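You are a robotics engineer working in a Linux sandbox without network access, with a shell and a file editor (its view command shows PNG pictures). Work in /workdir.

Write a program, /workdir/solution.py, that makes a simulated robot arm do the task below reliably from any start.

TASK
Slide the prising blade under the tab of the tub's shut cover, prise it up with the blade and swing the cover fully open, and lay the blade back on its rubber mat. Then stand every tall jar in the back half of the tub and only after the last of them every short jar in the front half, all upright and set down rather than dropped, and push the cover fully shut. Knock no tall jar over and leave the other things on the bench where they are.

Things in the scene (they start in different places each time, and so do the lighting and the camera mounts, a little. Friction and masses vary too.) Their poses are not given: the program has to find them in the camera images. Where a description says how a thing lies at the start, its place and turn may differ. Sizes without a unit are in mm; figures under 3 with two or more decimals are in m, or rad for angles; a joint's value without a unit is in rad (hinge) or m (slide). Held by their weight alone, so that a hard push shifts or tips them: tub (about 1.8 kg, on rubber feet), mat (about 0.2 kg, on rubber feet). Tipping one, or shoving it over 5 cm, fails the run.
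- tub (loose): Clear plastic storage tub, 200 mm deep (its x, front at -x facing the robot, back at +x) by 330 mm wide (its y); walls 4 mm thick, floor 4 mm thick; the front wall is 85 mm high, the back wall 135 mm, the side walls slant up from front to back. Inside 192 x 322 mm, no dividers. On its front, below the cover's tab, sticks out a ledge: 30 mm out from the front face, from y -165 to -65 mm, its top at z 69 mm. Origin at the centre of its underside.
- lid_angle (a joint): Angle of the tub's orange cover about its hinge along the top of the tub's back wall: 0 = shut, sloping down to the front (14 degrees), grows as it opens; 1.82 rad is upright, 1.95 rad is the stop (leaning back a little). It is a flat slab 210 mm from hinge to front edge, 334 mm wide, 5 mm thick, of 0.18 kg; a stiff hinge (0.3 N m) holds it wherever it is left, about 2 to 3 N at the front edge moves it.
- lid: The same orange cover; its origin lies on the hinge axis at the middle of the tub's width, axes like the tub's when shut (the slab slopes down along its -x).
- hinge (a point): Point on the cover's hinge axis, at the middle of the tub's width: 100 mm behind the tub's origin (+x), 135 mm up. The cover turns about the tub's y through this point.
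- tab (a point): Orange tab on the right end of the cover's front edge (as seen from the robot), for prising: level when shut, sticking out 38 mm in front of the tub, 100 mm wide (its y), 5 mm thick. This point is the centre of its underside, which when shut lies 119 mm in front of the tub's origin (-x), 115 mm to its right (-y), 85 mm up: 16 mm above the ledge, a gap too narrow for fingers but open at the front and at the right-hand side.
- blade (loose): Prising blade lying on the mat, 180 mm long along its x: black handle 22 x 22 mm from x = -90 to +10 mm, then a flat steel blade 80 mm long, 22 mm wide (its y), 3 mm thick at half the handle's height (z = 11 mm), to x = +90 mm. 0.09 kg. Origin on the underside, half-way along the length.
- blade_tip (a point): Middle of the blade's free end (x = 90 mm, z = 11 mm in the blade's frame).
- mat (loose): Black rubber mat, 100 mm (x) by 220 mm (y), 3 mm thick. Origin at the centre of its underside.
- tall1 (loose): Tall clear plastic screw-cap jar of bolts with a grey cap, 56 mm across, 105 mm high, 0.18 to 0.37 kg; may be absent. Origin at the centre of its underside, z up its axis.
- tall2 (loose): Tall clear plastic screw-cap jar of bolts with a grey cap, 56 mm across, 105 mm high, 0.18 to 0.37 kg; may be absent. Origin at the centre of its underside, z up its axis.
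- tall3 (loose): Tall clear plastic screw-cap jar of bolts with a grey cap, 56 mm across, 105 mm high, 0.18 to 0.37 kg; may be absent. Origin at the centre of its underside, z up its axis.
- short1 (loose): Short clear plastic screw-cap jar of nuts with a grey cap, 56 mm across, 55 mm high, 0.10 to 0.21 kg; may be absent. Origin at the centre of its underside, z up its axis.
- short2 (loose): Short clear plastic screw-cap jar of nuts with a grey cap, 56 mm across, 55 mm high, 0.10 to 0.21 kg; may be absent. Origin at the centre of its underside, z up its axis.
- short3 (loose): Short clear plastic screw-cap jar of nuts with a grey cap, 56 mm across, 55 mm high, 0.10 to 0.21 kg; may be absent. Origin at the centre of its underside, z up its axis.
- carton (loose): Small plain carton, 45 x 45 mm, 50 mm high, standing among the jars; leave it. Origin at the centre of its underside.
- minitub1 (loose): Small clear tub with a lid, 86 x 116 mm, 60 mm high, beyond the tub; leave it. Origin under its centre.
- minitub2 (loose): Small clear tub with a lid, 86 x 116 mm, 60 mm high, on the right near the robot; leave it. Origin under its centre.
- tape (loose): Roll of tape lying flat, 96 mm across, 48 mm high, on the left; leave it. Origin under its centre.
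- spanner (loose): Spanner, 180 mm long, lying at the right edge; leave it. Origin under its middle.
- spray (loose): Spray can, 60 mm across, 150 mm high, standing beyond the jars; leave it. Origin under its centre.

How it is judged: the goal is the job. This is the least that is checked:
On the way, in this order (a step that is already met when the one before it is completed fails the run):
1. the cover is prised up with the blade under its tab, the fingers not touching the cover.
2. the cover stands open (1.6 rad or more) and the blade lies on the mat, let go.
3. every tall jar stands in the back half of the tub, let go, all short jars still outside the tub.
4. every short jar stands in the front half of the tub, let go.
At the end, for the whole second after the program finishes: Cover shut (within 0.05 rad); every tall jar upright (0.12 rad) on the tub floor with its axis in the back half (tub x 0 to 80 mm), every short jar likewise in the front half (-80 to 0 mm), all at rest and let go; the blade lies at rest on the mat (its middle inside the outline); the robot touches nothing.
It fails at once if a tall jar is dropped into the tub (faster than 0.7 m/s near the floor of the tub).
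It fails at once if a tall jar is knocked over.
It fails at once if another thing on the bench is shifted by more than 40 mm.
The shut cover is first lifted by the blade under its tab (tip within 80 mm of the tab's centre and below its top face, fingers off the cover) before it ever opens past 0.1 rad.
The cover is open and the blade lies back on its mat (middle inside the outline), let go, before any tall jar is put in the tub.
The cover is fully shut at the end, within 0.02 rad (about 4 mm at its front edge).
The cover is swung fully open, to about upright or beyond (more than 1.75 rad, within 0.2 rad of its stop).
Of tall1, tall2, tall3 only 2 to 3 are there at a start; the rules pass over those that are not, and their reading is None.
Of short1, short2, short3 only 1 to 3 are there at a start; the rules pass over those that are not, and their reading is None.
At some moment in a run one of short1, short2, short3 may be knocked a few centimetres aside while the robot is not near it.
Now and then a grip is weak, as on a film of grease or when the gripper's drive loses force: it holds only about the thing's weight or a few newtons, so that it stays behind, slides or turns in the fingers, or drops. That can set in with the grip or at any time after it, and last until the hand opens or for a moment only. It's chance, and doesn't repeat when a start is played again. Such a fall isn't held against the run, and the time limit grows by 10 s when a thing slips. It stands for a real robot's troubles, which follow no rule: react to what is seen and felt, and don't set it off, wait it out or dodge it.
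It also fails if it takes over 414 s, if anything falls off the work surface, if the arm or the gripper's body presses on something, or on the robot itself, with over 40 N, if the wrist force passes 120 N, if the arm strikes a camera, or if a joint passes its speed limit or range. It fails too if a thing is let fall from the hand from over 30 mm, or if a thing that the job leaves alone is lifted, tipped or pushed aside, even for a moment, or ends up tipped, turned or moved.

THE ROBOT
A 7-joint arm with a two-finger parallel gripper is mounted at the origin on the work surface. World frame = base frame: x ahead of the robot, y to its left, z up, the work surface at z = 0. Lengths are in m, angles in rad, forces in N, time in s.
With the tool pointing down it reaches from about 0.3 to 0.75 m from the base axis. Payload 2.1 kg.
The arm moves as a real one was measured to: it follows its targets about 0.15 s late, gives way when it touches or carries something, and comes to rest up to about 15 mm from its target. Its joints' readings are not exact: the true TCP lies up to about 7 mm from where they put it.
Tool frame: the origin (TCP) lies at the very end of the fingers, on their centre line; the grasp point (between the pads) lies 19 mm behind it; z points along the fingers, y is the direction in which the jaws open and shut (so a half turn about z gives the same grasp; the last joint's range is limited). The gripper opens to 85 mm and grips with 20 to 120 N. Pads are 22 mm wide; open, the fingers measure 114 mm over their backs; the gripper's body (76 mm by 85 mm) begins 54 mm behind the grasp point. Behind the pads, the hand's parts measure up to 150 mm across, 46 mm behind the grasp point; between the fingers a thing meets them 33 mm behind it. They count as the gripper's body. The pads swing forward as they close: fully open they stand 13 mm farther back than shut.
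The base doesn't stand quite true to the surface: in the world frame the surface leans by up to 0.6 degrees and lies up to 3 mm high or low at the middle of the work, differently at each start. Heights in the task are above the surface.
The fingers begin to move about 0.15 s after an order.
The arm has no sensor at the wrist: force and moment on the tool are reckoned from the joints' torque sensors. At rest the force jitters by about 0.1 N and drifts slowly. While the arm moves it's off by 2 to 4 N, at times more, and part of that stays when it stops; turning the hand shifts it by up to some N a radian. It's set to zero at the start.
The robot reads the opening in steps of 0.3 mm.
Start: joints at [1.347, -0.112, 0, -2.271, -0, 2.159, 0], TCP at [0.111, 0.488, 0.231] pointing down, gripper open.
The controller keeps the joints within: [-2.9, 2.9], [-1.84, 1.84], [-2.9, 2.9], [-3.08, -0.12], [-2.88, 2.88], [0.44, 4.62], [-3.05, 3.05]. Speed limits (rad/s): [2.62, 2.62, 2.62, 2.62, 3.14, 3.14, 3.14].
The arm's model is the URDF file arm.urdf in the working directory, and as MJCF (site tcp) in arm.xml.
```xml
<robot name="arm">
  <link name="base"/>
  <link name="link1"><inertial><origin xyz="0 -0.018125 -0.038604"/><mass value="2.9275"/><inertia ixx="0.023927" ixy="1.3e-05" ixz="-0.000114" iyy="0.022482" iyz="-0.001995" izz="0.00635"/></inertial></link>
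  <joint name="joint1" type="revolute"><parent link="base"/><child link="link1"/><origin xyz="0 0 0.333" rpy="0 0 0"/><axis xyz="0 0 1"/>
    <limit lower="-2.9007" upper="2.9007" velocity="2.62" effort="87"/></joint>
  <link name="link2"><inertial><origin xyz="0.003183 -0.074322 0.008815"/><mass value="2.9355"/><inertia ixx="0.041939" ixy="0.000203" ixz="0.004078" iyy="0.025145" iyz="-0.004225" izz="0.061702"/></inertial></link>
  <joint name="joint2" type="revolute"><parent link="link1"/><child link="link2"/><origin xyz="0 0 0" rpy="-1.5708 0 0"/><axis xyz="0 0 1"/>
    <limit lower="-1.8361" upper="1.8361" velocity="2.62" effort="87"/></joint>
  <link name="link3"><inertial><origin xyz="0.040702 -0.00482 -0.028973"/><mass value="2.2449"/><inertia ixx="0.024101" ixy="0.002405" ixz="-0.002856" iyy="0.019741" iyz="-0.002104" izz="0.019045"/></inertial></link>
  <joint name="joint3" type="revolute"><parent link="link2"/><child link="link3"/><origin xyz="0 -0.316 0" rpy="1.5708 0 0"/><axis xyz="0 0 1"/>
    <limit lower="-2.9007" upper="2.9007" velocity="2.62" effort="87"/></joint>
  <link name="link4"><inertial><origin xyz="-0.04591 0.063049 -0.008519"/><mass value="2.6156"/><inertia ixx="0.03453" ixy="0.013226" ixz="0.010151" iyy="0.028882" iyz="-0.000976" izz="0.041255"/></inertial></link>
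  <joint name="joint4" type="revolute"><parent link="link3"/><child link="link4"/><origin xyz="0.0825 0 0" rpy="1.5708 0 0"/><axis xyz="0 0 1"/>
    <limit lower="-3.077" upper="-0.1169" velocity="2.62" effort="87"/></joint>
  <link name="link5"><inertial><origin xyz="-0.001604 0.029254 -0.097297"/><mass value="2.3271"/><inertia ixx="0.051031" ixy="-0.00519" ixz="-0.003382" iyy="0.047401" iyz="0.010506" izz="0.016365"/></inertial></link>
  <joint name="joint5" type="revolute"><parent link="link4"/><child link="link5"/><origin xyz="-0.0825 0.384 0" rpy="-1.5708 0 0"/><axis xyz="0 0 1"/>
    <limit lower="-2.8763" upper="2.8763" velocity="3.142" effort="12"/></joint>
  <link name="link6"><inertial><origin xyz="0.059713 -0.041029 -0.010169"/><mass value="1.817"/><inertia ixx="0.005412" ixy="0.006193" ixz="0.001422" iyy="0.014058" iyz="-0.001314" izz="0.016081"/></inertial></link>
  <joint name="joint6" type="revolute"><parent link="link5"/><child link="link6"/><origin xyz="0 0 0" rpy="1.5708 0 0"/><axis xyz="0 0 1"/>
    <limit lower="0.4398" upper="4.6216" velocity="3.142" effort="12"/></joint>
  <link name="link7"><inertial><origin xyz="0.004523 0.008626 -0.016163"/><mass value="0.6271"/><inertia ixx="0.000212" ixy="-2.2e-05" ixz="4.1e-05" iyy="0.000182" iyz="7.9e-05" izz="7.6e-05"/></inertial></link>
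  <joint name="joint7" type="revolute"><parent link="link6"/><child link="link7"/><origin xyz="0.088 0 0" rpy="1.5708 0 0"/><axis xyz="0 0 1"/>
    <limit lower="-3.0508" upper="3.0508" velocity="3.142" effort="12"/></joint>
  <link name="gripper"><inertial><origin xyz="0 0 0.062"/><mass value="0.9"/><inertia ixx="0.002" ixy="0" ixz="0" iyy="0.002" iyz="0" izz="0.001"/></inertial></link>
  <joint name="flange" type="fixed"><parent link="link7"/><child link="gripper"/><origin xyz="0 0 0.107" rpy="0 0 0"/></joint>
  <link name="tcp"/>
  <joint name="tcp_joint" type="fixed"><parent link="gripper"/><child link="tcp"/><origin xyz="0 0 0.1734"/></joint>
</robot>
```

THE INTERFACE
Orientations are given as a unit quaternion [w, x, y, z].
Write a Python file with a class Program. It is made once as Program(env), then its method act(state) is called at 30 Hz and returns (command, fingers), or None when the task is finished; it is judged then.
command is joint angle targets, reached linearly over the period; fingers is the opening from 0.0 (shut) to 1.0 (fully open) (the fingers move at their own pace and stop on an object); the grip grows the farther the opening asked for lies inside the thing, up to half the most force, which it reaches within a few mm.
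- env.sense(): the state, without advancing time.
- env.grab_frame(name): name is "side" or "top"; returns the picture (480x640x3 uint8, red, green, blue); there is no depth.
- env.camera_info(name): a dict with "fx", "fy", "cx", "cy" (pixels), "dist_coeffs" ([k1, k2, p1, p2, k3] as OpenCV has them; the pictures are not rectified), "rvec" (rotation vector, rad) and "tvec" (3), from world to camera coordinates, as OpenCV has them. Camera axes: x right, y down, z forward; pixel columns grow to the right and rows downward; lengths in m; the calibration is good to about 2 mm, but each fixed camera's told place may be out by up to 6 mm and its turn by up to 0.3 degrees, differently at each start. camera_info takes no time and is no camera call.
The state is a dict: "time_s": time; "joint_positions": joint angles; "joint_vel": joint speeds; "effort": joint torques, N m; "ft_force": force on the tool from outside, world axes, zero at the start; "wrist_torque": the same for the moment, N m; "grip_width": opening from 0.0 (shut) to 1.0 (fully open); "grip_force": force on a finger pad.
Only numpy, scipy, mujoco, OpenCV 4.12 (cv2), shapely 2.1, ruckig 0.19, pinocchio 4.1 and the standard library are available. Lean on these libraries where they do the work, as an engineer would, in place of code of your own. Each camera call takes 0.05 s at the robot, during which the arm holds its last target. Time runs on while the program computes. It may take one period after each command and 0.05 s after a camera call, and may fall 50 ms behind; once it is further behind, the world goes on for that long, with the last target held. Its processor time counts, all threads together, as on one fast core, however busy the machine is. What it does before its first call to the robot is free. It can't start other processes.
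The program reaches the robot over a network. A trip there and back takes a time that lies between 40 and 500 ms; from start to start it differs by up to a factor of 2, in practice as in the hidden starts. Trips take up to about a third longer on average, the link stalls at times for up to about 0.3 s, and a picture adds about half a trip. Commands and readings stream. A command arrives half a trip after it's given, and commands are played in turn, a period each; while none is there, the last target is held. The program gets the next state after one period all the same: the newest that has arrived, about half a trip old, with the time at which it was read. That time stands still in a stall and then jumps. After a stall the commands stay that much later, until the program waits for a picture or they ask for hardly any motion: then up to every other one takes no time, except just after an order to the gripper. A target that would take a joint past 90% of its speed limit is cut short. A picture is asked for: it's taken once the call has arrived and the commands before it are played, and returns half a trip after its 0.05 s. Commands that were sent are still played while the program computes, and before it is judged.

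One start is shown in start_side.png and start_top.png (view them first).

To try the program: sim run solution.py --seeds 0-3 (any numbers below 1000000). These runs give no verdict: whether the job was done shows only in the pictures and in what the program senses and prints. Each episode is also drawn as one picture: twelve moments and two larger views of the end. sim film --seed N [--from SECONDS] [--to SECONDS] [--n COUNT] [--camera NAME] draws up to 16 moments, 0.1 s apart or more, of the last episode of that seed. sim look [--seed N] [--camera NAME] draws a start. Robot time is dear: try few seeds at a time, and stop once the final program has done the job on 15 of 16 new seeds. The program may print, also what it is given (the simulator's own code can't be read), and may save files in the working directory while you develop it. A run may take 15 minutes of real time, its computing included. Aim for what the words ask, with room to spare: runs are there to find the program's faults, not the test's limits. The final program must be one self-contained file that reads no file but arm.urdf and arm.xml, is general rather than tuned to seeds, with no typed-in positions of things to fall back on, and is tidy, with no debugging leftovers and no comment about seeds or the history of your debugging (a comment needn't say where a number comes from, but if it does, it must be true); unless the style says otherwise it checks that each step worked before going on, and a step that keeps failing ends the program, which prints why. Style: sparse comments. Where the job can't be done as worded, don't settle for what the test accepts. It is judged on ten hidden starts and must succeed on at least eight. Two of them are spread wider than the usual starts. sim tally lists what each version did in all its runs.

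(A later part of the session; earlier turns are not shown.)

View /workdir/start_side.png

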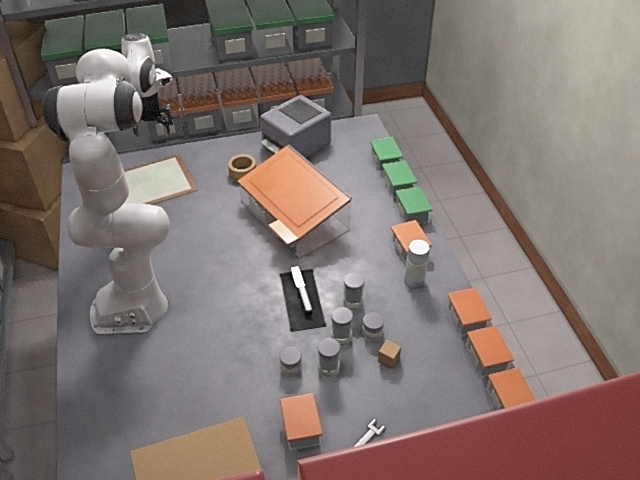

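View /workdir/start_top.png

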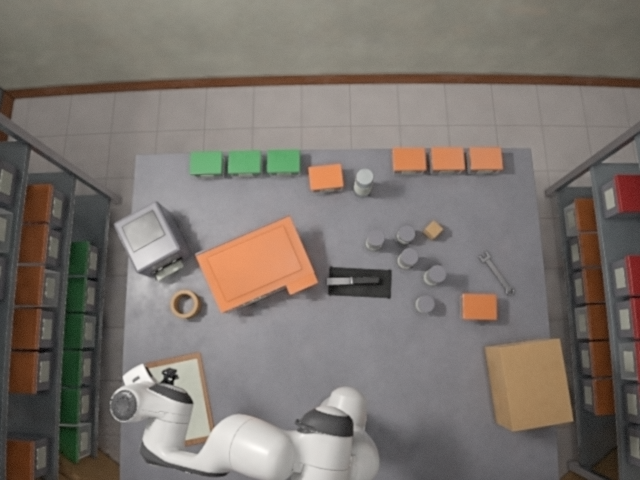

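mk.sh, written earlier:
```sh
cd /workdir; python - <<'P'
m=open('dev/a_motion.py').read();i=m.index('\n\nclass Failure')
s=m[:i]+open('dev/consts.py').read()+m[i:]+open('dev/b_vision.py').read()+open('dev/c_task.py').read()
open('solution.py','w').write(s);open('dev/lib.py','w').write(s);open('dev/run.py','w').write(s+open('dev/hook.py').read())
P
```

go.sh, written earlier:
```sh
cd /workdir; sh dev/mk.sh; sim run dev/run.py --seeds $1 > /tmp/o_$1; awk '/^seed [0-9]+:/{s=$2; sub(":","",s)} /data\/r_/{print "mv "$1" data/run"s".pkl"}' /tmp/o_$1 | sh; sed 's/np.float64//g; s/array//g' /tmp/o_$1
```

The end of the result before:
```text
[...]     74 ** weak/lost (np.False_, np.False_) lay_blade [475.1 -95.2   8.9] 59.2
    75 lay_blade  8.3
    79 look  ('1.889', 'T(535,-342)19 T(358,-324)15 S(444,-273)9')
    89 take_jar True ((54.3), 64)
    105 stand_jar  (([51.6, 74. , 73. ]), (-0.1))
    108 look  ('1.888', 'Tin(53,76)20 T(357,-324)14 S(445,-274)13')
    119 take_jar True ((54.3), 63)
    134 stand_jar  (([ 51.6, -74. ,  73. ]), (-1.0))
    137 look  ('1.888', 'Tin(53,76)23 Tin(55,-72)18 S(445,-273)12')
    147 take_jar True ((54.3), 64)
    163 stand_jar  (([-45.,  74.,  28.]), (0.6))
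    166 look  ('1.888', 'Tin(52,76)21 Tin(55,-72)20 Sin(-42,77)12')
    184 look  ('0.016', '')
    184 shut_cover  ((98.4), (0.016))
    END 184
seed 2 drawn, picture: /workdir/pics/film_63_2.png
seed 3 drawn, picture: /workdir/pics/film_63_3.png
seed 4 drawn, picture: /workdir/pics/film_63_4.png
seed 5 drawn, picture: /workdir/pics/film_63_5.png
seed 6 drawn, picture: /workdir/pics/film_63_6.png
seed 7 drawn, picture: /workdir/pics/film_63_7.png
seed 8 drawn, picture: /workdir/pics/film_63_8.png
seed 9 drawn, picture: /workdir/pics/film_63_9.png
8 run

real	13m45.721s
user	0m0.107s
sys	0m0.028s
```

```bash
cd /workdir; cat > dev/sh.py <<'E'
from off import *
T=[]
for a in sys.argv[1:]:
    s,t=a.split(':');D=pickle.load(open(f'data/run{s}.pkl','rb'));r=[]
    for n in('top','side'):
        c=Camera(D['info'][n],17);c.centre,c.rotation=D['cams'][n];sh=min([x for x in D['shots'] if x[0]==n],key=lambda x:abs(x[1]-float(t)));v=View(c,sh[4])
        u=c.project(D['tub'][:3]+.08*UP);M=np.c_[np.eye(2)*3.3,220-3.3*u];w=cv2.warpAffine(v.rgb,M,(440,440),flags=cv2.INTER_CUBIC);r.append(((w/np.median(w)-1)*200+128).clip(0,255).astype(np.uint8))
    T.append(np.hstack(r))
cv2.imwrite('/tmp/T.png',np.vstack([np.hstack(T[i:i+2]) for i in range(0,len(T),2)])[...,::-1])
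E
python dev/sh.py 2:105 2:135 7:171 7:230 3:292 8:231; sed -i 's/^for a in\[.*/for a in[(.02,e,e,e,1),(.02,.002,e,e,1),(.02,.002,e,.003,1,.003)]:solve(*a)/; s/k.offset=np.zeros(7);h=/k.offset=np.zeros(7);h=/; s/^k=Kinematics();/k=Kinematics();k.offset=np.zeros(7);/' dev/c5.py; python dev/c5.py e2_1 e2_2 run0 run1 run3 run4 run5 run6 run8 run9
```

View /tmp/T.png

```text
(0.02, 1e-09, 1e-09, 1e-09, 1) cost 107.7 rms 0.23 jar [ 1.5  0.7 -0.1  1.4  0.2  0.1 -0.3 -0.7  1.1  0.5  0.2  0.8  0.5 -0.7 -0.3  0.8 -0.4  0.6  0.5 -0.7 -0.2  1.7 -0.3  0.1  0.6  1.1  1.1 -0.2 -2.2  0.5  1.4 -0.1  0.7  0.2] 
  shared [-18.2    8.42  19.97  10.89  13.95 -12.36  -9.41] sag [ 0.  0.  0.  0.  0. -0. -0.] lash [-0. -0.  0. -0. -0. -0.  0.] [-0. -0.  0.] 
  own [[0.0, 0.0, -0.0, 0.0, -0.0], [0.0, -0.0, 0.0, 0.0, -0.0], [-0.0, -0.0, 0.0, -0.0, 0.0], [0.0, 0.0, -0.0, -0.0, 0.0], [-0.0, -0.0, 0.0, 0.0, -0.0], [-0.0, 0.0, -0.0, -0.0, -0.0], [-0.0, -0.0, -0.0, 0.0, 0.0], [0.0, -0.0, 0.0, -0.0, -0.0], [-0.0, -0.0, 0.0, -0.0, 0.0], [0.0, -0.0, 0.0, -0.0, 0.0]]
(0.02, 0.002, 1e-09, 1e-09, 1) cost 102.8 rms 0.22 jar [ 1.5  0.7 -0.2  1.4  0.3  0.1 -0.3 -0.6  1.1  0.5  0.1  0.6  0.4 -0.8 -0.2  0.9 -0.2  0.6  0.5 -0.8 -0.2  1.6 -0.3  0.1  0.6  1.1  1.1 -0.1 -2.1  0.5  1.4 -0.1  0.7  0.2] 
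  shared [-18.26   8.4   19.95  10.99  13.85 -12.34  -9.88] sag [ 0.  0.  0.  0.  0. -0. -0.] lash [-0. -0.  0. -0. -0. -0.  0.] [-0. -0.  0.] 
  own [[1.0, 1.0, -1.0, 1.0, 0.0], [1.0, -0.0, 0.0, 1.0, -1.0], [-1.0, -0.0, 1.0, -0.0, 0.0], [0.0, 0.0, -0.0, -1.0, 0.0], [-0.0, -0.0, 0.0, 1.0, -0.0], [-0.0, 0.0, -0.0, -1.0, -1.0], [-0.0, 0.0, -1.0, 1.0, 1.0], [0.0, -1.0, -0.0, 0.0, -0.0], [-1.0, 0.0, 0.0, -1.0, 0.0], [0.0, -0.0, 0.0, -0.0, 0.0]]
(0.02, 0.002, 1e-09, 0.003, 1) cost 74.2 rms 0.18 jar [ 0.9  0.1 -0.1  0.8  0.9  0.  -0.7 -0.8  0.7  0.1  0.3  0.4  0.3 -0.8 -0.7  0.4 -0.2  0.1  0.  -0.6 -0.3  1.7  0.2 -0.6  0.3  0.6  0.4  0.4 -1.7  0.1  1.  -0.5  0.3  0.4] 
  shared [-7.1  10.1  10.58  6.68 16.97 -2.86 -2.14] sag [-0. -0. -0. -0.  0. -0. -0.] lash [-0.55 -0.3   0.53 -0.3  -1.45  0.15 -0.05] [-1.13 -0.08  2.87] 
  own [[0.0, 1.0, -1.0, 0.0, 1.0], [0.0, -1.0, 1.0, 0.0, 1.0], [-1.0, -0.0, 1.0, -1.0, 0.0], [0.0, 0.0, -0.0, -1.0, -0.0], [-0.0, -0.0, 0.0, 2.0, -0.0], [-0.0, 1.0, -0.0, -1.0, -2.0], [-0.0, 0.0, -1.0, 1.0, 1.0], [0.0, -0.0, -0.0, 0.0, -0.0], [-1.0, 0.0, 0.0, -0.0, -0.0], [0.0, 0.0, 0.0, -0.0, -0.0]]
```

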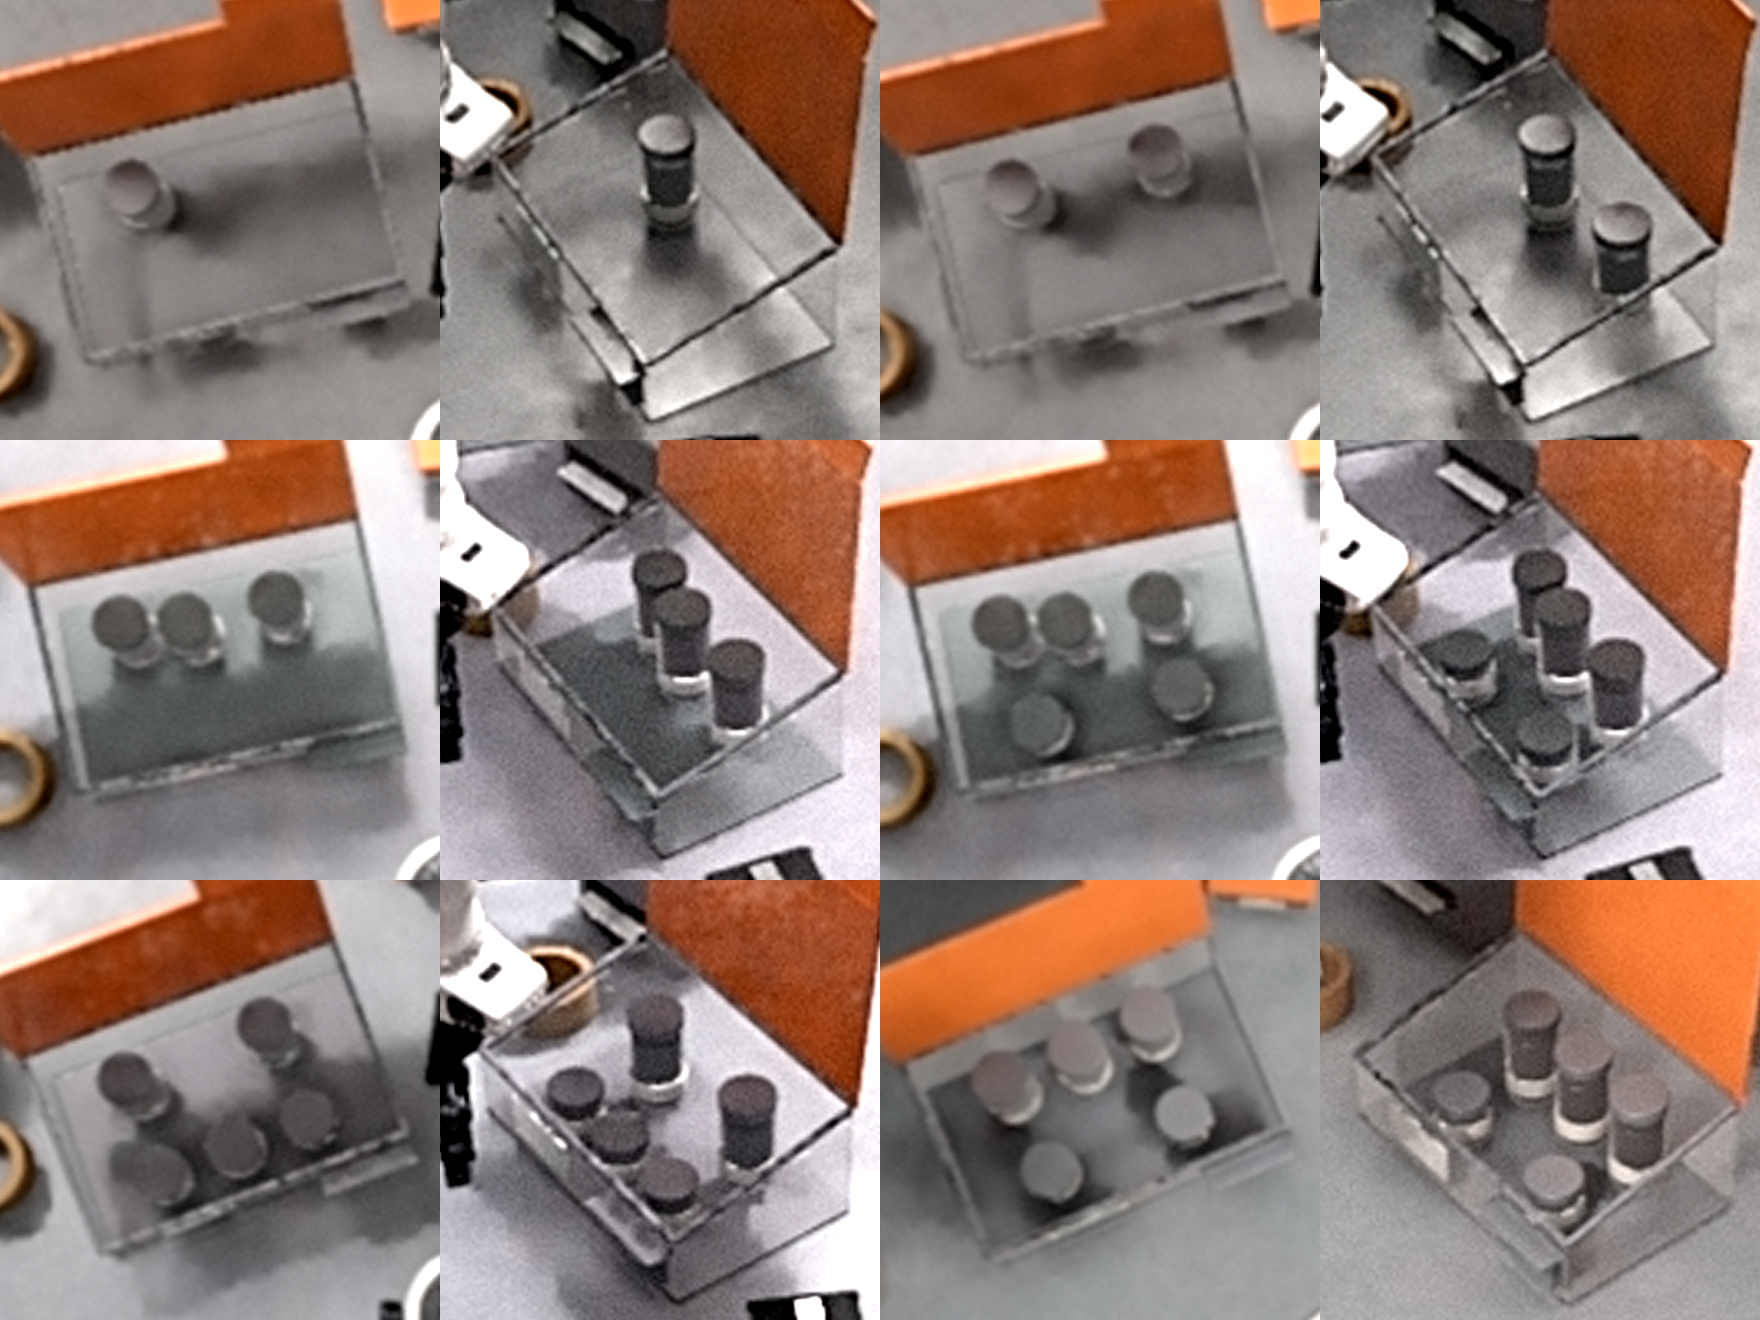

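```bash
cd /workdir; sed -i 's/^for a in\[.*/for a in[(.01,.002,e,e,1),(.01,.002,e,e,1,.003)]:solve(*a)/' dev/c5.py; python dev/c5.py e2_1 e2_2 run0 run1 run3 run4 run5 run6 run8 run9 | grep -v own
python - <<'E'
s=open('dev/b_vision.py').read()
s=s.replace('''    plain = np.minimum(change(inner, core), 0.08) * view.camera.plainness
''','''    wave = np.exp(2j * np.pi * np.arange(24) / 24)[:, None]
    shading = 2 * (wave * np.mean((inner - core) / wave, axis=-2, keepdims=True)).real
    plain = np.minimum(change(inner, core + 0.8 * shading), 0.08) * view.camera.plainness
''')
open('dev/b_vision.py','w').write(s)
E
sh dev/mk.sh; OMP_NUM_THREADS=1 python dev/j4.py; python dev/j5.py
```

```text
(0.01, 0.002, 1e-09, 1e-09, 1) cost 106.7 rms 0.23 jar [ 1.5  0.8 -0.1  1.4  0.3  0.2 -0.2 -0.6  1.1  0.5  0.1  0.6  0.5 -0.7 -0.1  0.9 -0.1  0.5  0.5 -0.7 -0.1  1.7 -0.4  0.   0.7  1.2  1.1 -0.1 -2.1  0.5  1.5 -0.1  0.8  0.3] 
  shared [-13.02   6.66  14.88   9.85  14.2  -11.62  -2.3 ] sag [-0.  0.  0.  0.  0. -0. -0.] lash [-0. -0.  0.  0. -0. -0. -0.] [-0. -0.  0.] 
(0.01, 0.002, 1e-09, 1e-09, 1) cost 83.3 rms 0.19 jar [ 1.   0.5 -0.1  1.1  0.1  0.2 -0.4 -0.7  0.7  0.4  0.2  0.   0.4 -0.7 -0.5  0.5 -0.2  0.1  0.3 -0.7 -0.2  1.7 -0.6 -0.2  0.5  0.9  0.9 -0.3 -2.3  0.4  1.2 -0.5  0.5  0.3] 
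  shared [-7.9   9.59 11.15  6.05 18.31 -1.47 -0.17] sag [ 0.  0.  0. -0.  0. -0. -0.] lash [-0. -0.  0. -0. -0.  0.  0.] [-0.95 -0.    3.06] 
1.3928751945495605 22
0 0 extra 1 [ 0.38 -0.61  0.1 ] -2.0 18.0
0 1 extra 1 [ 0.38 -0.61  0.1 ] -2.0 18.0
4 0 extra 0 [ 0.26 -0.74  0.05] -2.1 2.5
4 1 extra 0 [ 0.26 -0.74  0.05] -2.1 2.5
8 1 extra 1 [ 0.25 -0.49  0.1 ] -0.5 14.1
12 0 extra 1 [ 0.49 -0.61  0.1 ] 13.9 7.6
12 1 extra 1 [ 0.49 -0.61  0.1 ] 15.5 9.2
20 0 extra 1 [ 0.3  -0.73  0.1 ] -2.4 4.6
24 0 extra 0 [ 0.31 -0.59  0.05] -1.9 2.6
24 1 extra 0 [ 0.31 -0.59  0.05] -1.9 2.6
36 1 extra 0 [ 0.44 -0.35  0.05] -2.1 5.8
40 0 extra 1 [ 0.46 -0.62  0.1 ] -0.6 8.0
40 1 extra 1 [ 0.46 -0.62  0.1 ] -0.6 8.0
44 1 extra 0 [ 0.5  -0.3   0.05] -2.2 1.5
1 1 weak 0 [ 0.33 -0.33  0.05] -1.0 3.3
9 0 extra 0 [ 0.31 -0.63  0.05] -1.1 5.1
9 1 extra 0 [ 0.31 -0.63  0.05] -1.1 4.0
33 0 extra 0 [ 0.56 -0.48  0.05] -2.0 6.1
33 1 extra 0 [ 0.56 -0.48  0.05] -2.0 6.2
10 0 extra 1 [ 0.8  -0.08  0.11] -2.1 17.9
10 1 extra 1 [ 0.8  -0.08  0.11] -2.1 17.9
18 0 extra 1 [ 0.76 -0.08  0.1 ] -1.7 18.3
18 1 extra 1 [ 0.76 -0.08  0.1 ] -1.7 18.3
26 1 extra 0 [ 0.25 -0.74  0.05] -2.4 4.0
46 0 extra 1 [ 0.81 -0.1   0.1 ] -0.1 19.9
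46 1 extra 1 [ 0.81 -0.1   0.1 ] -0.1 19.9
15 1 weak 1 [ 0.31 -0.34  0.1 ] -1.1 2.9
19 1 WRONG 1 [ 0.51 -0.38  0.1 ] -0.2 0.9
35 0 extra 0 [ 0.27 -0.75  0.05] -0.6 0.8
35 1 extra 0 [ 0.27 -0.75  0.05] -0.6 0.8
47 1 extra 0 [ 0.54 -0.33  0.05] -2.2 3.4
[[[  9.07  -6.2    3.21 -12.94   4.8   -2.62  -0.78   3.53   1.29   8.08  18.52]
  [  5.2   -3.8    1.62  -1.     5.64  -2.32   0.43   0.4   -0.3    2.77   0.71]]

 [[  6.78  -8.51   4.78  -1.76   2.45  -2.26   4.11   1.98   0.83   4.52  12.08]
  [ 10.12  -7.59   3.16   0.34   4.02  -3.71  -0.92   0.46   1.75   3.68   0.87]]]
```

```bash
cd /workdir; sed -i 's/np.tanh(3 \* (cap - neck))/np.tanh(6 * (cap - neck))/; s/np.tanh(3 \* (label/np.tanh(6 * (label/' dev/b_vision.py
python - <<'E'
s=open('dev/b_vision.py').read()
s=s.replace("for y in (-0.025, 0.025))),\n","for y in (-0.025, 0.025))),\n                      np.maximum(label - cap - 0.35, 0),\n")
s=s.replace("                      along(near(height)),\n","                      along(near(height)),\n                      along(*(arc(height * UP, r, 0.8, 2.35, 9) for r in (JAR_RADIUS, -JAR_RADIUS))),\n")
s=s.replace("    profile = [(0, -0.049), (0.029, -0.049), (0.0605, -0.0885), (0.0565, -0.095), (0, -0.1)]","    profile = [(0, -0.046), (0.029, -0.046), (0.0605, -0.0855), (0.0565, -0.092), (0, -0.097)]").replace("[-0.0075]), box([-0.005, 0.005], [-0.016, 0.016], [-0.046])]","[-0.0045]), box([-0.005, 0.005], [-0.016, 0.016], [-0.043])]").replace("[-0.088, -0.17])\n    points","[-0.085, -0.17])\n    points")
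open('dev/b_vision.py','w').write(s)
s=open('dev/a_motion.py').read()
s=s.replace("[-4.2, 6.0, 6.7, 9.3, 14.7, -11.4, -5.4]","[-7.9, 9.6, 11.1, 6.1, 18.3, -1.5, 0.0]")
open('dev/a_motion.py','w').write(s)
E
cat > dev/j8.py <<'E'
from off import *
from multiprocessing import Pool
import re,glob
def parse(files):
    R={}
    for f in files:
        for l in open(f):
            m=re.match(r'seed (\d+): ',l)
            if m:s=int(m[1]);R[s]=[]
            m=re.match(r'\s+(\d+) look ',l)
            if m:R[s].append((float(m[1]),[(a,b,np.array([float(x),float(y)])/1e3,float(v)) for a,b,x,y,v in re.findall(r'([TS])(in)?\((-?\d+),(-?\d+)\)(-?\d+)',l)]))
    return R
def one(a):
    s,looks=a;D=pickle.load(open(f'data/run{s}.pkl','rb'));out=[]
    for i,(t,js) in list(enumerate(looks[:-1] if s!=2 else looks))[(s%2)::2] if s!=2 else list(enumerate(looks)):
        V=[]
        for n in('top','side'):
            c=Camera(D['info'][n],17 if n=='top' else 8);c.centre,c.rotation=D['cams'][n];V.append(View(c,min([x for x in D['shots'] if x[0]==n],key=lambda x:abs(x[1]-t))[4]))
        top,side=V;fl=D['floor'];js=[j for j in js if j[3]>=1]+([('T','in',np.array([.053,.078]),5)] if s==2 and i==2 else [])
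        tr=[(centre_caps(top,np.r_[placed([*p,0],D['tub'])[:2] if b else p,fl+(.105 if a=='T' else .055)][None],[(.003,.001)])[0][0],int(a=='T')) for a,b,p,v in js]
        C=cap_candidates(top,fl+.08,.27);R=[]
        for k,h in enumerate((.055,.105)):
            B=np.vstack([top.camera.slide(C,fl+h),cap_candidates(side,fl+h,.45)]+[p for p,j in tr if j==k]);B=B[np.hypot(B[:,0],B[:,1])<.85]
            B,v=centre_caps(top,B,[(.006,.002),(.001,.0005)]);B=B[(v>.1)&(sample(top.colour,top.camera.project(B))<.25)]
            S,v=centre_caps(side,B,[(.004,.002)]);R.append((B,np.c_[jar_cues(top,B,h),jar_cues(side,S,h)]))
        out.append((R,tr))
    return out
if __name__=='__main__':
    o=sum(Pool(4).map(one,parse(sys.argv[1:]).items()),[])
    F=pickle.load(open('data/feat2.pkl','rb'))[:48]+[x[0] for x in o];T=pickle.load(open('data/truth2.pkl','rb'))[:48]+[x[1] for x in o]
    pickle.dump(F,open('data/feat2.pkl','wb'));pickle.dump(T,open('data/truth2.pkl','wb'));print(len(F))
E
sh dev/mk.sh; export OMP_NUM_THREADS=1; python dev/j4.py; python dev/j8.py /tmp/o_2-9; sed -i 's/NT=11/NT=13;NN=len(F)/; s/NT+5/NT+6/; s/range(48)/range(NN)/g; s/range(fold,48,4)/range(fold,NN,4)/; s/\[None\]\*48/[None]*NN/; s/if not(1<=n/if s<48 and not(1<=n/; s/lam=.02/lam=.03/' dev/j5.py; python dev/j5.py; python - <<'E'
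import pickle,numpy as np
F=pickle.load(open('data/feat2.pkl','rb'));T=pickle.load(open('data/truth2.pkl','rb'));v=[]
for f,t in zip(F,T):
    for p,k in t:
        d=np.linalg.norm(f[k][0]-p,axis=1)
        if d.min()<.005:v.append(f[k][1][d.argmin(),[0,2,3]])
        else:print('nocand',p)
print(len(v),np.sort(v,0)[[0,1,2,5,10,50]].round(2))
E
```

```text
1.5194475650787354 22
71
8 1 extra 1 [ 0.25 -0.49  0.1 ] -2.2 12.6
12 0 extra 1 [ 0.49 -0.61  0.1 ] 10.9 7.3
12 1 extra 1 [ 0.49 -0.61  0.1 ] 12.2 8.5
20 0 extra 1 [ 0.3  -0.73  0.1 ] -1.8 5.5
20 1 extra 1 [ 0.3  -0.73  0.1 ] -2.1 2.6
24 0 extra 0 [ 0.31 -0.59  0.05] -2.3 2.8
24 1 extra 0 [ 0.31 -0.59  0.05] -2.3 2.8
40 0 extra 1 [ 0.46 -0.62  0.1 ] -2.3 6.3
40 1 extra 1 [ 0.46 -0.62  0.1 ] -2.3 6.3
44 1 extra 0 [ 0.5  -0.3   0.05] -2.2 4.4
52 0 extra 0 [0.59 0.59 0.05] -1.9 6.7
52 0 extra 0 [0.37 0.35 0.05] -2.1 17.9
52 1 extra 0 [0.59 0.59 0.05] -1.9 6.7
52 1 extra 0 [0.37 0.35 0.05] -2.1 17.9
56 0 extra 1 [0.57 0.59 0.11] -1.1 7.7
56 0 extra 1 [0.14 0.67 0.11] -2.5 15.1
56 1 extra 1 [0.57 0.59 0.11] -1.1 7.7
56 1 extra 1 [0.14 0.67 0.11] -2.5 15.1
1 0 extra 0 [0.73 0.21 0.05] -2.4 8.4
1 1 extra 0 [0.73 0.21 0.05] -2.4 8.4
9 0 extra 0 [ 0.31 -0.63  0.05] -1.4 5.9
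9 1 extra 0 [ 0.31 -0.63  0.05] -1.4 5.2
13 0 extra 0 [ 0.38 -0.65  0.05] -2.5 3.0
13 1 extra 0 [ 0.38 -0.65  0.05] -2.5 3.0
33 0 extra 0 [ 0.56 -0.48  0.05] -1.9 8.1
33 1 extra 0 [ 0.56 -0.48  0.05] -1.9 8.2
45 0 extra 1 [ 0.78 -0.18  0.1 ] -2.3 14.7
45 1 extra 1 [ 0.78 -0.18  0.1 ] -2.3 14.7
53 0 extra 0 [0.59 0.59 0.05] -1.9 2.8
53 1 extra 0 [0.59 0.59 0.05] -1.9 2.8
65 0 extra 0 [0.48 0.39 0.06] -1.1 18.9
65 1 extra 0 [0.48 0.39 0.06] -1.1 18.9
10 0 extra 1 [ 0.8  -0.08  0.11] -2.4 17.6
10 1 extra 1 [ 0.8  -0.08  0.11] -2.4 17.6
26 0 extra 0 [ 0.28 -0.74  0.05] -2.5 4.5
26 1 extra 0 [ 0.25 -0.74  0.05] -2.1 5.4
46 0 extra 1 [ 0.81 -0.1   0.1 ] -0.3 19.7
46 1 extra 1 [ 0.81 -0.1   0.1 ] -0.3 19.7
54 0 extra 0 [0.59 0.59 0.05] -1.3 3.6
54 1 extra 0 [0.59 0.59 0.05] -1.3 3.6
15 1 weak 1 [ 0.31 -0.34  0.1 ] -1.2 2.4
19 1 WRONG 1 [ 0.51 -0.38  0.1 ] -1.9 0.2
35 0 extra 0 [ 0.27 -0.75  0.05] -0.6 1.6
35 1 extra 0 [ 0.27 -0.75  0.05] -0.6 1.6
39 1 WRONG 0 [ 0.56 -0.39  0.05] 1.7 0.2
47 1 extra 0 [ 0.54 -0.33  0.05] -2.1 4.3
63 0 extra 0 [ 0.53 -0.63  0.06] 1.8 21.8
63 1 extra 0 [ 0.53 -0.63  0.06] 1.8 21.8
[[[ 11.63  -5.3    3.06  -2.76 -13.31   2.43  -3.21  -0.83   3.79   2.65  -5.05   5.    10.48]
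  [  5.15  -5.11   3.96   1.63  -2.42   4.15  -3.1    1.01  -1.77  -0.67  -0.54   3.01   1.55]]

 [[ 10.39  -8.28   4.91  -2.37  -2.13   1.39  -3.07   3.77   2.36   0.37  -6.98   3.45   8.68]
  [  7.23  -6.74   1.93   3.65   0.36   2.9   -3.59  -1.57  -0.61   1.94  -0.07   4.55   0.7 ]]]
311 [[ 0.24 -0.07 -0.02]
 [ 0.25  0.07  0.12]
 [ 0.27  0.08  0.14]
 [ 0.3   0.23  0.17]
 [ 0.34  0.31  0.24]
 [ 0.42  0.47  0.44]]
```

```bash
cd /workdir && cat dev/consts.py dev/a_motion.py && python -c "
import numpy as np; print(np.round(np.load('data/W.npy'),1))"
```

```bash
cd /workdir && cat dev/b_vision.py
```

```bash
cd /workdir && cat dev/c_task.py; cat dev/hook.py dev/mk.sh dev/go.sh
```

```text

BENCH = np.array([[0.1, -0.75], [0.95, 0.7]])
LEVEL_SPREAD = [0.02, 0.02, 1e-4, 0.1]
HINGE = np.array([0.1, 0.0, 0.135])
COVER_SLOPE = np.arctan2(0.05, 0.2)
MAT_THICKNESS = 0.003
JAR_RADIUS = 0.028
TALL, SHORT = 0.105, 0.055
SPRAY_HEIGHT = 0.15

# Log-odds weights of jar_cues in the top and the side picture, fitted to labelled pictures.
JAR_WEIGHTS = {
    SHORT: [[8.0, -6.2, 3.4, -14.0, 5.1, -1.6, -0.8, 3.2, 1.0, 10.5, 17.6],
            [6.0, -4.1, 2.1, -0.8, 5.5, -1.7, 0.1, -0.4, -0.9, 2.2, 0.8]],
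    TALL: [[5.0, -7.6, 4.8, -6.4, 1.7, -1.4, 3.2, 3.0, -0.6, 9.0, 17.1],
           [8.0, -5.6, 1.7, -1.0, 4.8, -4.6, -2.2, -0.9, 1.6, 5.4, -0.8]],
}

OPEN_ANGLE = 1.915
HANDLE = 0.022
TUB_FLOOR = 0.004
RELEASE_OPENING = 0.064
BLADE_OPENING = 0.046
TALL_TILT = 0.2
CARRY_HEIGHT = 0.2
HOME = np.array([0.27, 0.0, 0.27, 0.0, 0.0])

# Where the hand is shown for calibration: reach, direction, twist, tilt, and the cameras that can see its fingers.
STANCES = [(0.64, 0.4, 0, 0.95, ("top", "side")), (0.68, 0.0, 0, 0.95, ("top", "side")),
           (0.62, -0.5, 0, 0.95, ("top", "side")), (0.6, -0.4, 0, 0.2, ()), (0.6, -0.35, 1.2, 0, ("side",)),
           (0.52, 0.3, 1.2, 0, ("side",)), (0.36, 0.1, 0.9, 0, ("side",))]
"""Prise the tub's cover open with the blade, stand the jars in the tub and shut the cover."""
from collections import deque
from dataclasses import dataclass
from functools import cached_property

import cv2
import mujoco
import numpy as np
import ruckig
import shapely
from scipy.ndimage import map_coordinates
from scipy.optimize import least_squares
from scipy.spatial.transform import Rotation
from shapely import affinity

cv2.setNumThreads(1)

DT = 1 / 30
UP = np.array([0.0, 0.0, 1.0])

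# Approximate impedance and joint friction of the arm, used to cancel its dead band.
JOINT_STIFFNESS = np.array([40.0, 30.0, 50.0, 25.0, 35.0, 25.0, 10.0])
FLANGE_STIFFNESS = np.array([400.0, 400.0, 400.0, 15.0, 15.0, 15.0])
JOINT_FRICTION = np.array([0.5, 0.56, 0.62, 0.4, 0.65, 0.82, 0.39])
# Errors of this arm's joint readings, from pictures of its hand; refined at every start.
JOINT_OFFSETS = np.array([-7.9, 9.6, 11.1, 6.1, 18.3, -1.5, 0.0]) / 1000
MAX_OPENING = 0.085


class Failure(Exception):
    """A step that cannot be completed."""


def wrap(angle):
    return (angle + np.pi) % (2 * np.pi) - np.pi


def heading(yaw):
    return np.array([np.cos(yaw), np.sin(yaw), 0.0])


def azimuth(p):
    return np.arctan2(p[1], p[0])


def hand_rotation(yaw, tilt):
    """Fingers down with the tool's x along yaw, then tilted about the jaw axis to point that way."""
    return Rotation.from_euler("ZYX", [yaw, -tilt, np.pi]).as_matrix()


def pose(p, yaw, tilt=0.0):
    return np.array([*p, yaw, tilt])


def raised(hand, z):
    return np.array([*hand[:2], z, *hand[3:]])


class Kinematics:
    """Arm model in terms of the joints' readings."""

    def __init__(self):
        self.model = mujoco.MjModel.from_xml_path("arm.xml")
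        self.data = mujoco.MjData(self.model)
        self.site = self.model.site("tcp").id
        self.flange = self.model.body("gripper").id
        self.offset = JOINT_OFFSETS
        self.limits = self.model.jnt_range + [0.06, -0.06]

    def fk(self, q):
        self.data.qpos[:] = q + self.offset
        mujoco.mj_kinematics(self.model, self.data)
        return self.data.site_xpos[self.site].copy(), self.data.site_xmat[self.site].reshape(3, 3).copy()

    def jacobian(self, point):
        """At a world point on the hand, for the joints last given to fk."""
        jac = np.zeros((6, 7))
        mujoco.mj_comPos(self.model, self.data)
        mujoco.mj_jac(self.model, self.data, jac[:3], jac[3:], point, self.flange)
        return jac

    def stiffness(self, q):
        self.fk(q)
        jac = self.jacobian(self.data.xpos[self.flange])
        return np.diag(JOINT_STIFFNESS) + jac.T @ (FLANGE_STIFFNESS[:, None] * jac)

    def ik(self, hand, q):
        """Joints for a hand pose, with the spare freedom keeping joints 3 and 5 near zero."""
        rotation = hand_rotation(*hand[3:])
        rest = np.array([0, 0, 1.0, 0, 0.3, 0, 0])
        weights = np.linalg.inv(np.diag(rest + 0.05))
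        for _ in range(60):
            p, r = self.fk(q)
            error = np.r_[hand[:3] - p, cv2.Rodrigues(rotation @ r.T)[0].ravel()]
            jac = self.jacobian(p)
            pull = -weights @ (rest * q)
            step = pull + weights @ jac.T @ np.linalg.solve(jac @ weights @ jac.T + 1e-6 * np.eye(6), error - jac @ pull)
            q = q + step * min(1.0, 0.2 / max(np.abs(step).max(), 1e-9))
            if np.abs(step).max() < 1e-4:
                break
        if np.abs(error).max() > 1e-3 or (q < self.limits[:, 0]).any() or (q > self.limits[:, 1]).any():
            raise Failure(f"the hand pose {np.round(hand, 3)} is out of reach")
        return q

    def reaches(self, hand):
        turn = azimuth(hand)
        try:
            self.ik(hand, np.array([turn, 0.3, 0, -2.1, 0, 2.4, turn - hand[3]]))
        except Failure:
            return False
        return True


class Robot:
    """Motions as generators that yield once per control period."""

    def __init__(self, state):
        self.kin = Kinematics()
        self.state = state
        self.ref = np.array(state["joint_positions"])
        p, r = self.kin.fk(self.ref)
        self.hand = pose(p, azimuth(r[:, 0]))
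        self.opening = MAX_OPENING
        self.aim = self.ref.copy()
        self.trim = np.zeros(7)
        self.sliding = np.zeros(7)
        self.trimming = True
        self.touched = p
        self.trail = deque([self.ref], maxlen=24)
        self.forces = deque([np.zeros(3)], maxlen=12)

    @property
    def q(self):
        return np.array(self.state["joint_positions"])

    @property
    def tcp(self):
        return self.kin.fk(self.q)[0]

    @property
    def width(self):
        return self.state["grip_width"] * MAX_OPENING

    def grips(self, width):
        """Whether something of about this width is between the fingers."""
        return abs(self.width - width) < 0.004

    @property
    def firm(self):
        return self.state["grip_force"] > 30

    def force(self, samples=3):
        return np.mean(list(self.forces)[-samples:], axis=0)

    def observe(self, state):
        self.state = state
        self.forces.append(np.array(state["ft_force"]))

    def command(self):
        """The reference, plus a slow trim of the error off its recent path, plus friction feed-forward."""
        self.trail.append(self.ref)
        trail = np.array(self.trail)
        if self.trimming and np.ptp(trail, axis=0).max() < 0.15:
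            errors = trail - self.q
            error = errors[np.argmin((errors ** 2).sum(axis=1))]
            error -= np.clip(error, -0.0005, 0.0005)
            self.trim = np.clip(self.trim + 0.85 * DT * error, -0.04, 0.04)
        aim = self.ref + self.trim
        self.sliding = np.clip(self.sliding + (aim - self.aim) / 0.003, -1, 1)
        self.aim = aim
        target = aim + np.linalg.solve(self.kin.stiffness(aim), JOINT_FRICTION * self.sliding)
        return target, self.opening / MAX_OPENING

    def wait(self, seconds):
        for _ in range(round(seconds / DT)):
            yield

    def follow(self, hands, speed, until=None):
        """Run through closely spaced hand poses; True if until() cut the motion short."""
        hands = np.array([self.hand, *hands])
        joints = [self.ref]
        for hand in hands[1:]:
            joints.append(self.kin.ik(hand, joints[-1]))
        joints = np.array(joints)
        spans = np.maximum(np.linalg.norm(np.diff(hands[:, :3], axis=0), axis=1) / speed,
                           np.abs(np.diff(joints, axis=0)).max(axis=1) / min(1.4, 12 * speed))
        knots = np.r_[0, np.cumsum(spans + 1e-6)]
        plan, profile = ruckig.InputParameter(1), ruckig.Trajectory(1)
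        ramp = 0.15 + speed
        plan.target_position = [knots[-1]]
        plan.max_velocity, plan.max_acceleration, plan.max_jerk = [1.0], [1 / ramp], [4 / ramp ** 2]
        ruckig.Ruckig(1).calculate(plan, profile)
        table = np.hstack([hands, joints]).T
        for t in np.arange(DT, profile.duration + DT, DT):
            s = profile.at_time(min(t, profile.duration))[0][0]
            row = np.array([np.interp(s, knots, column) for column in table])
            self.hand, self.ref = row[:5], row[5:]
            yield
            if until and until():
                return True
        return False

    def line(self, goal, speed=0.15, until=None):
        change = np.abs(goal - self.hand)
        count = int(max(change[:3].max() / 0.012, change[3:].max() / 0.08)) + 2
        return (yield from self.follow(np.linspace(self.hand, goal, count)[1:], speed, until))

    def swing(self, goal, speed=0.4, until=None):
        """Like line, but curving round the base."""
        ends = [[np.hypot(*h[:2]), azimuth(h), *h[2:]] for h in (self.hand, goal)]
        change = np.abs(goal - self.hand)
        path = np.linspace(*ends, int(max(change[:3].max() / 0.02, change[3:].max() / 0.1)) + 2)[1:]
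        hands = np.c_[path[:, 0] * np.cos(path[:, 1]), path[:, 0] * np.sin(path[:, 1]), path[:, 2:]]
        return (yield from self.follow(hands, speed, until))

    def settle(self, tolerance=0.002, timeout=3.0):
        yield from self.wait(0.5)
        rotation = hand_rotation(*self.hand[3:])
        for _ in range(round(timeout / DT)):
            p, r = self.kin.fk(self.q)
            if (np.linalg.norm(p - self.hand[:3]) < tolerance and np.abs(r - rotation).max() < 6 * tolerance
                    and np.abs(self.state["joint_vel"]).max() < 0.02):
                return
            yield

    def halt(self):
        """Come fully to rest, as for a picture."""
        self.trimming = False
        yield from self.wait(0.4)
        for _ in range(60):
            if np.abs(self.state["joint_vel"]).max() < 0.015:
                break
            yield
        self.trimming = True

    def felt(self, limit, direction=None):
        """A test for a force that has grown by limit since now, along direction or any way."""
        start = self.force(10)
        if direction is None:
            return lambda: np.linalg.norm(self.force() - start) > limit
        return lambda: (self.force() - start) @ direction > limit

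    def lower(self, z, speed, limit=5.0, until=lambda: False):
        """Go down to z or until something is met, and then ease off; True on contact."""
        contact = self.felt(limit, UP)
        yield from self.line(raised(self.hand, z), speed, lambda: contact() or until())
        for _ in range(18):
            if contact():
                break
            yield
        else:
            return False
        self.trimming = False
        yield from self.wait(0.35)
        self.touched = self.tcp
        yield from self.line(raised(self.hand, self.touched[2]), 0.05)
        return True

    def rise(self, z, speed=0.2, until=None):
        self.trimming = True
        return (yield from self.line(raised(self.hand, max(z, self.hand[2])), speed, until))

    def jaws(self, opening, speed=0.06):
        """Move the fingers gently and wait until they have stopped."""
        for value in np.linspace(self.opening, opening, int(abs(opening - self.opening) / speed / DT) + 2):
            self.opening = value
            yield
        yield from self.wait(0.7)

    def grasp(self, width):
        """Close on a thing of this width, afresh if the grip comes out weak; True once it is held firmly."""
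        for _ in range(3):
            yield from self.jaws(width - 0.013)
            if self.firm or not self.grips(width):
                break
            yield from self.jaws(width + 0.012)
        return self.grips(width) and self.firm
[[ 11.6  -5.3   3.1  -2.8 -13.3   2.4  -3.2  -0.8   3.8   2.6  -5.1   5.
   10.5   5.2  -5.1   4.    1.6  -2.4   4.2  -3.1   1.   -1.8  -0.7  -0.5
    3.    1.5]
 [ 10.4  -8.3   4.9  -2.4  -2.1   1.4  -3.1   3.8   2.4   0.4  -7.    3.4
    8.7   7.2  -6.7   1.9   3.6   0.4   2.9  -3.6  -1.6  -0.6   1.9  -0.1
    4.5   0.7]]
```

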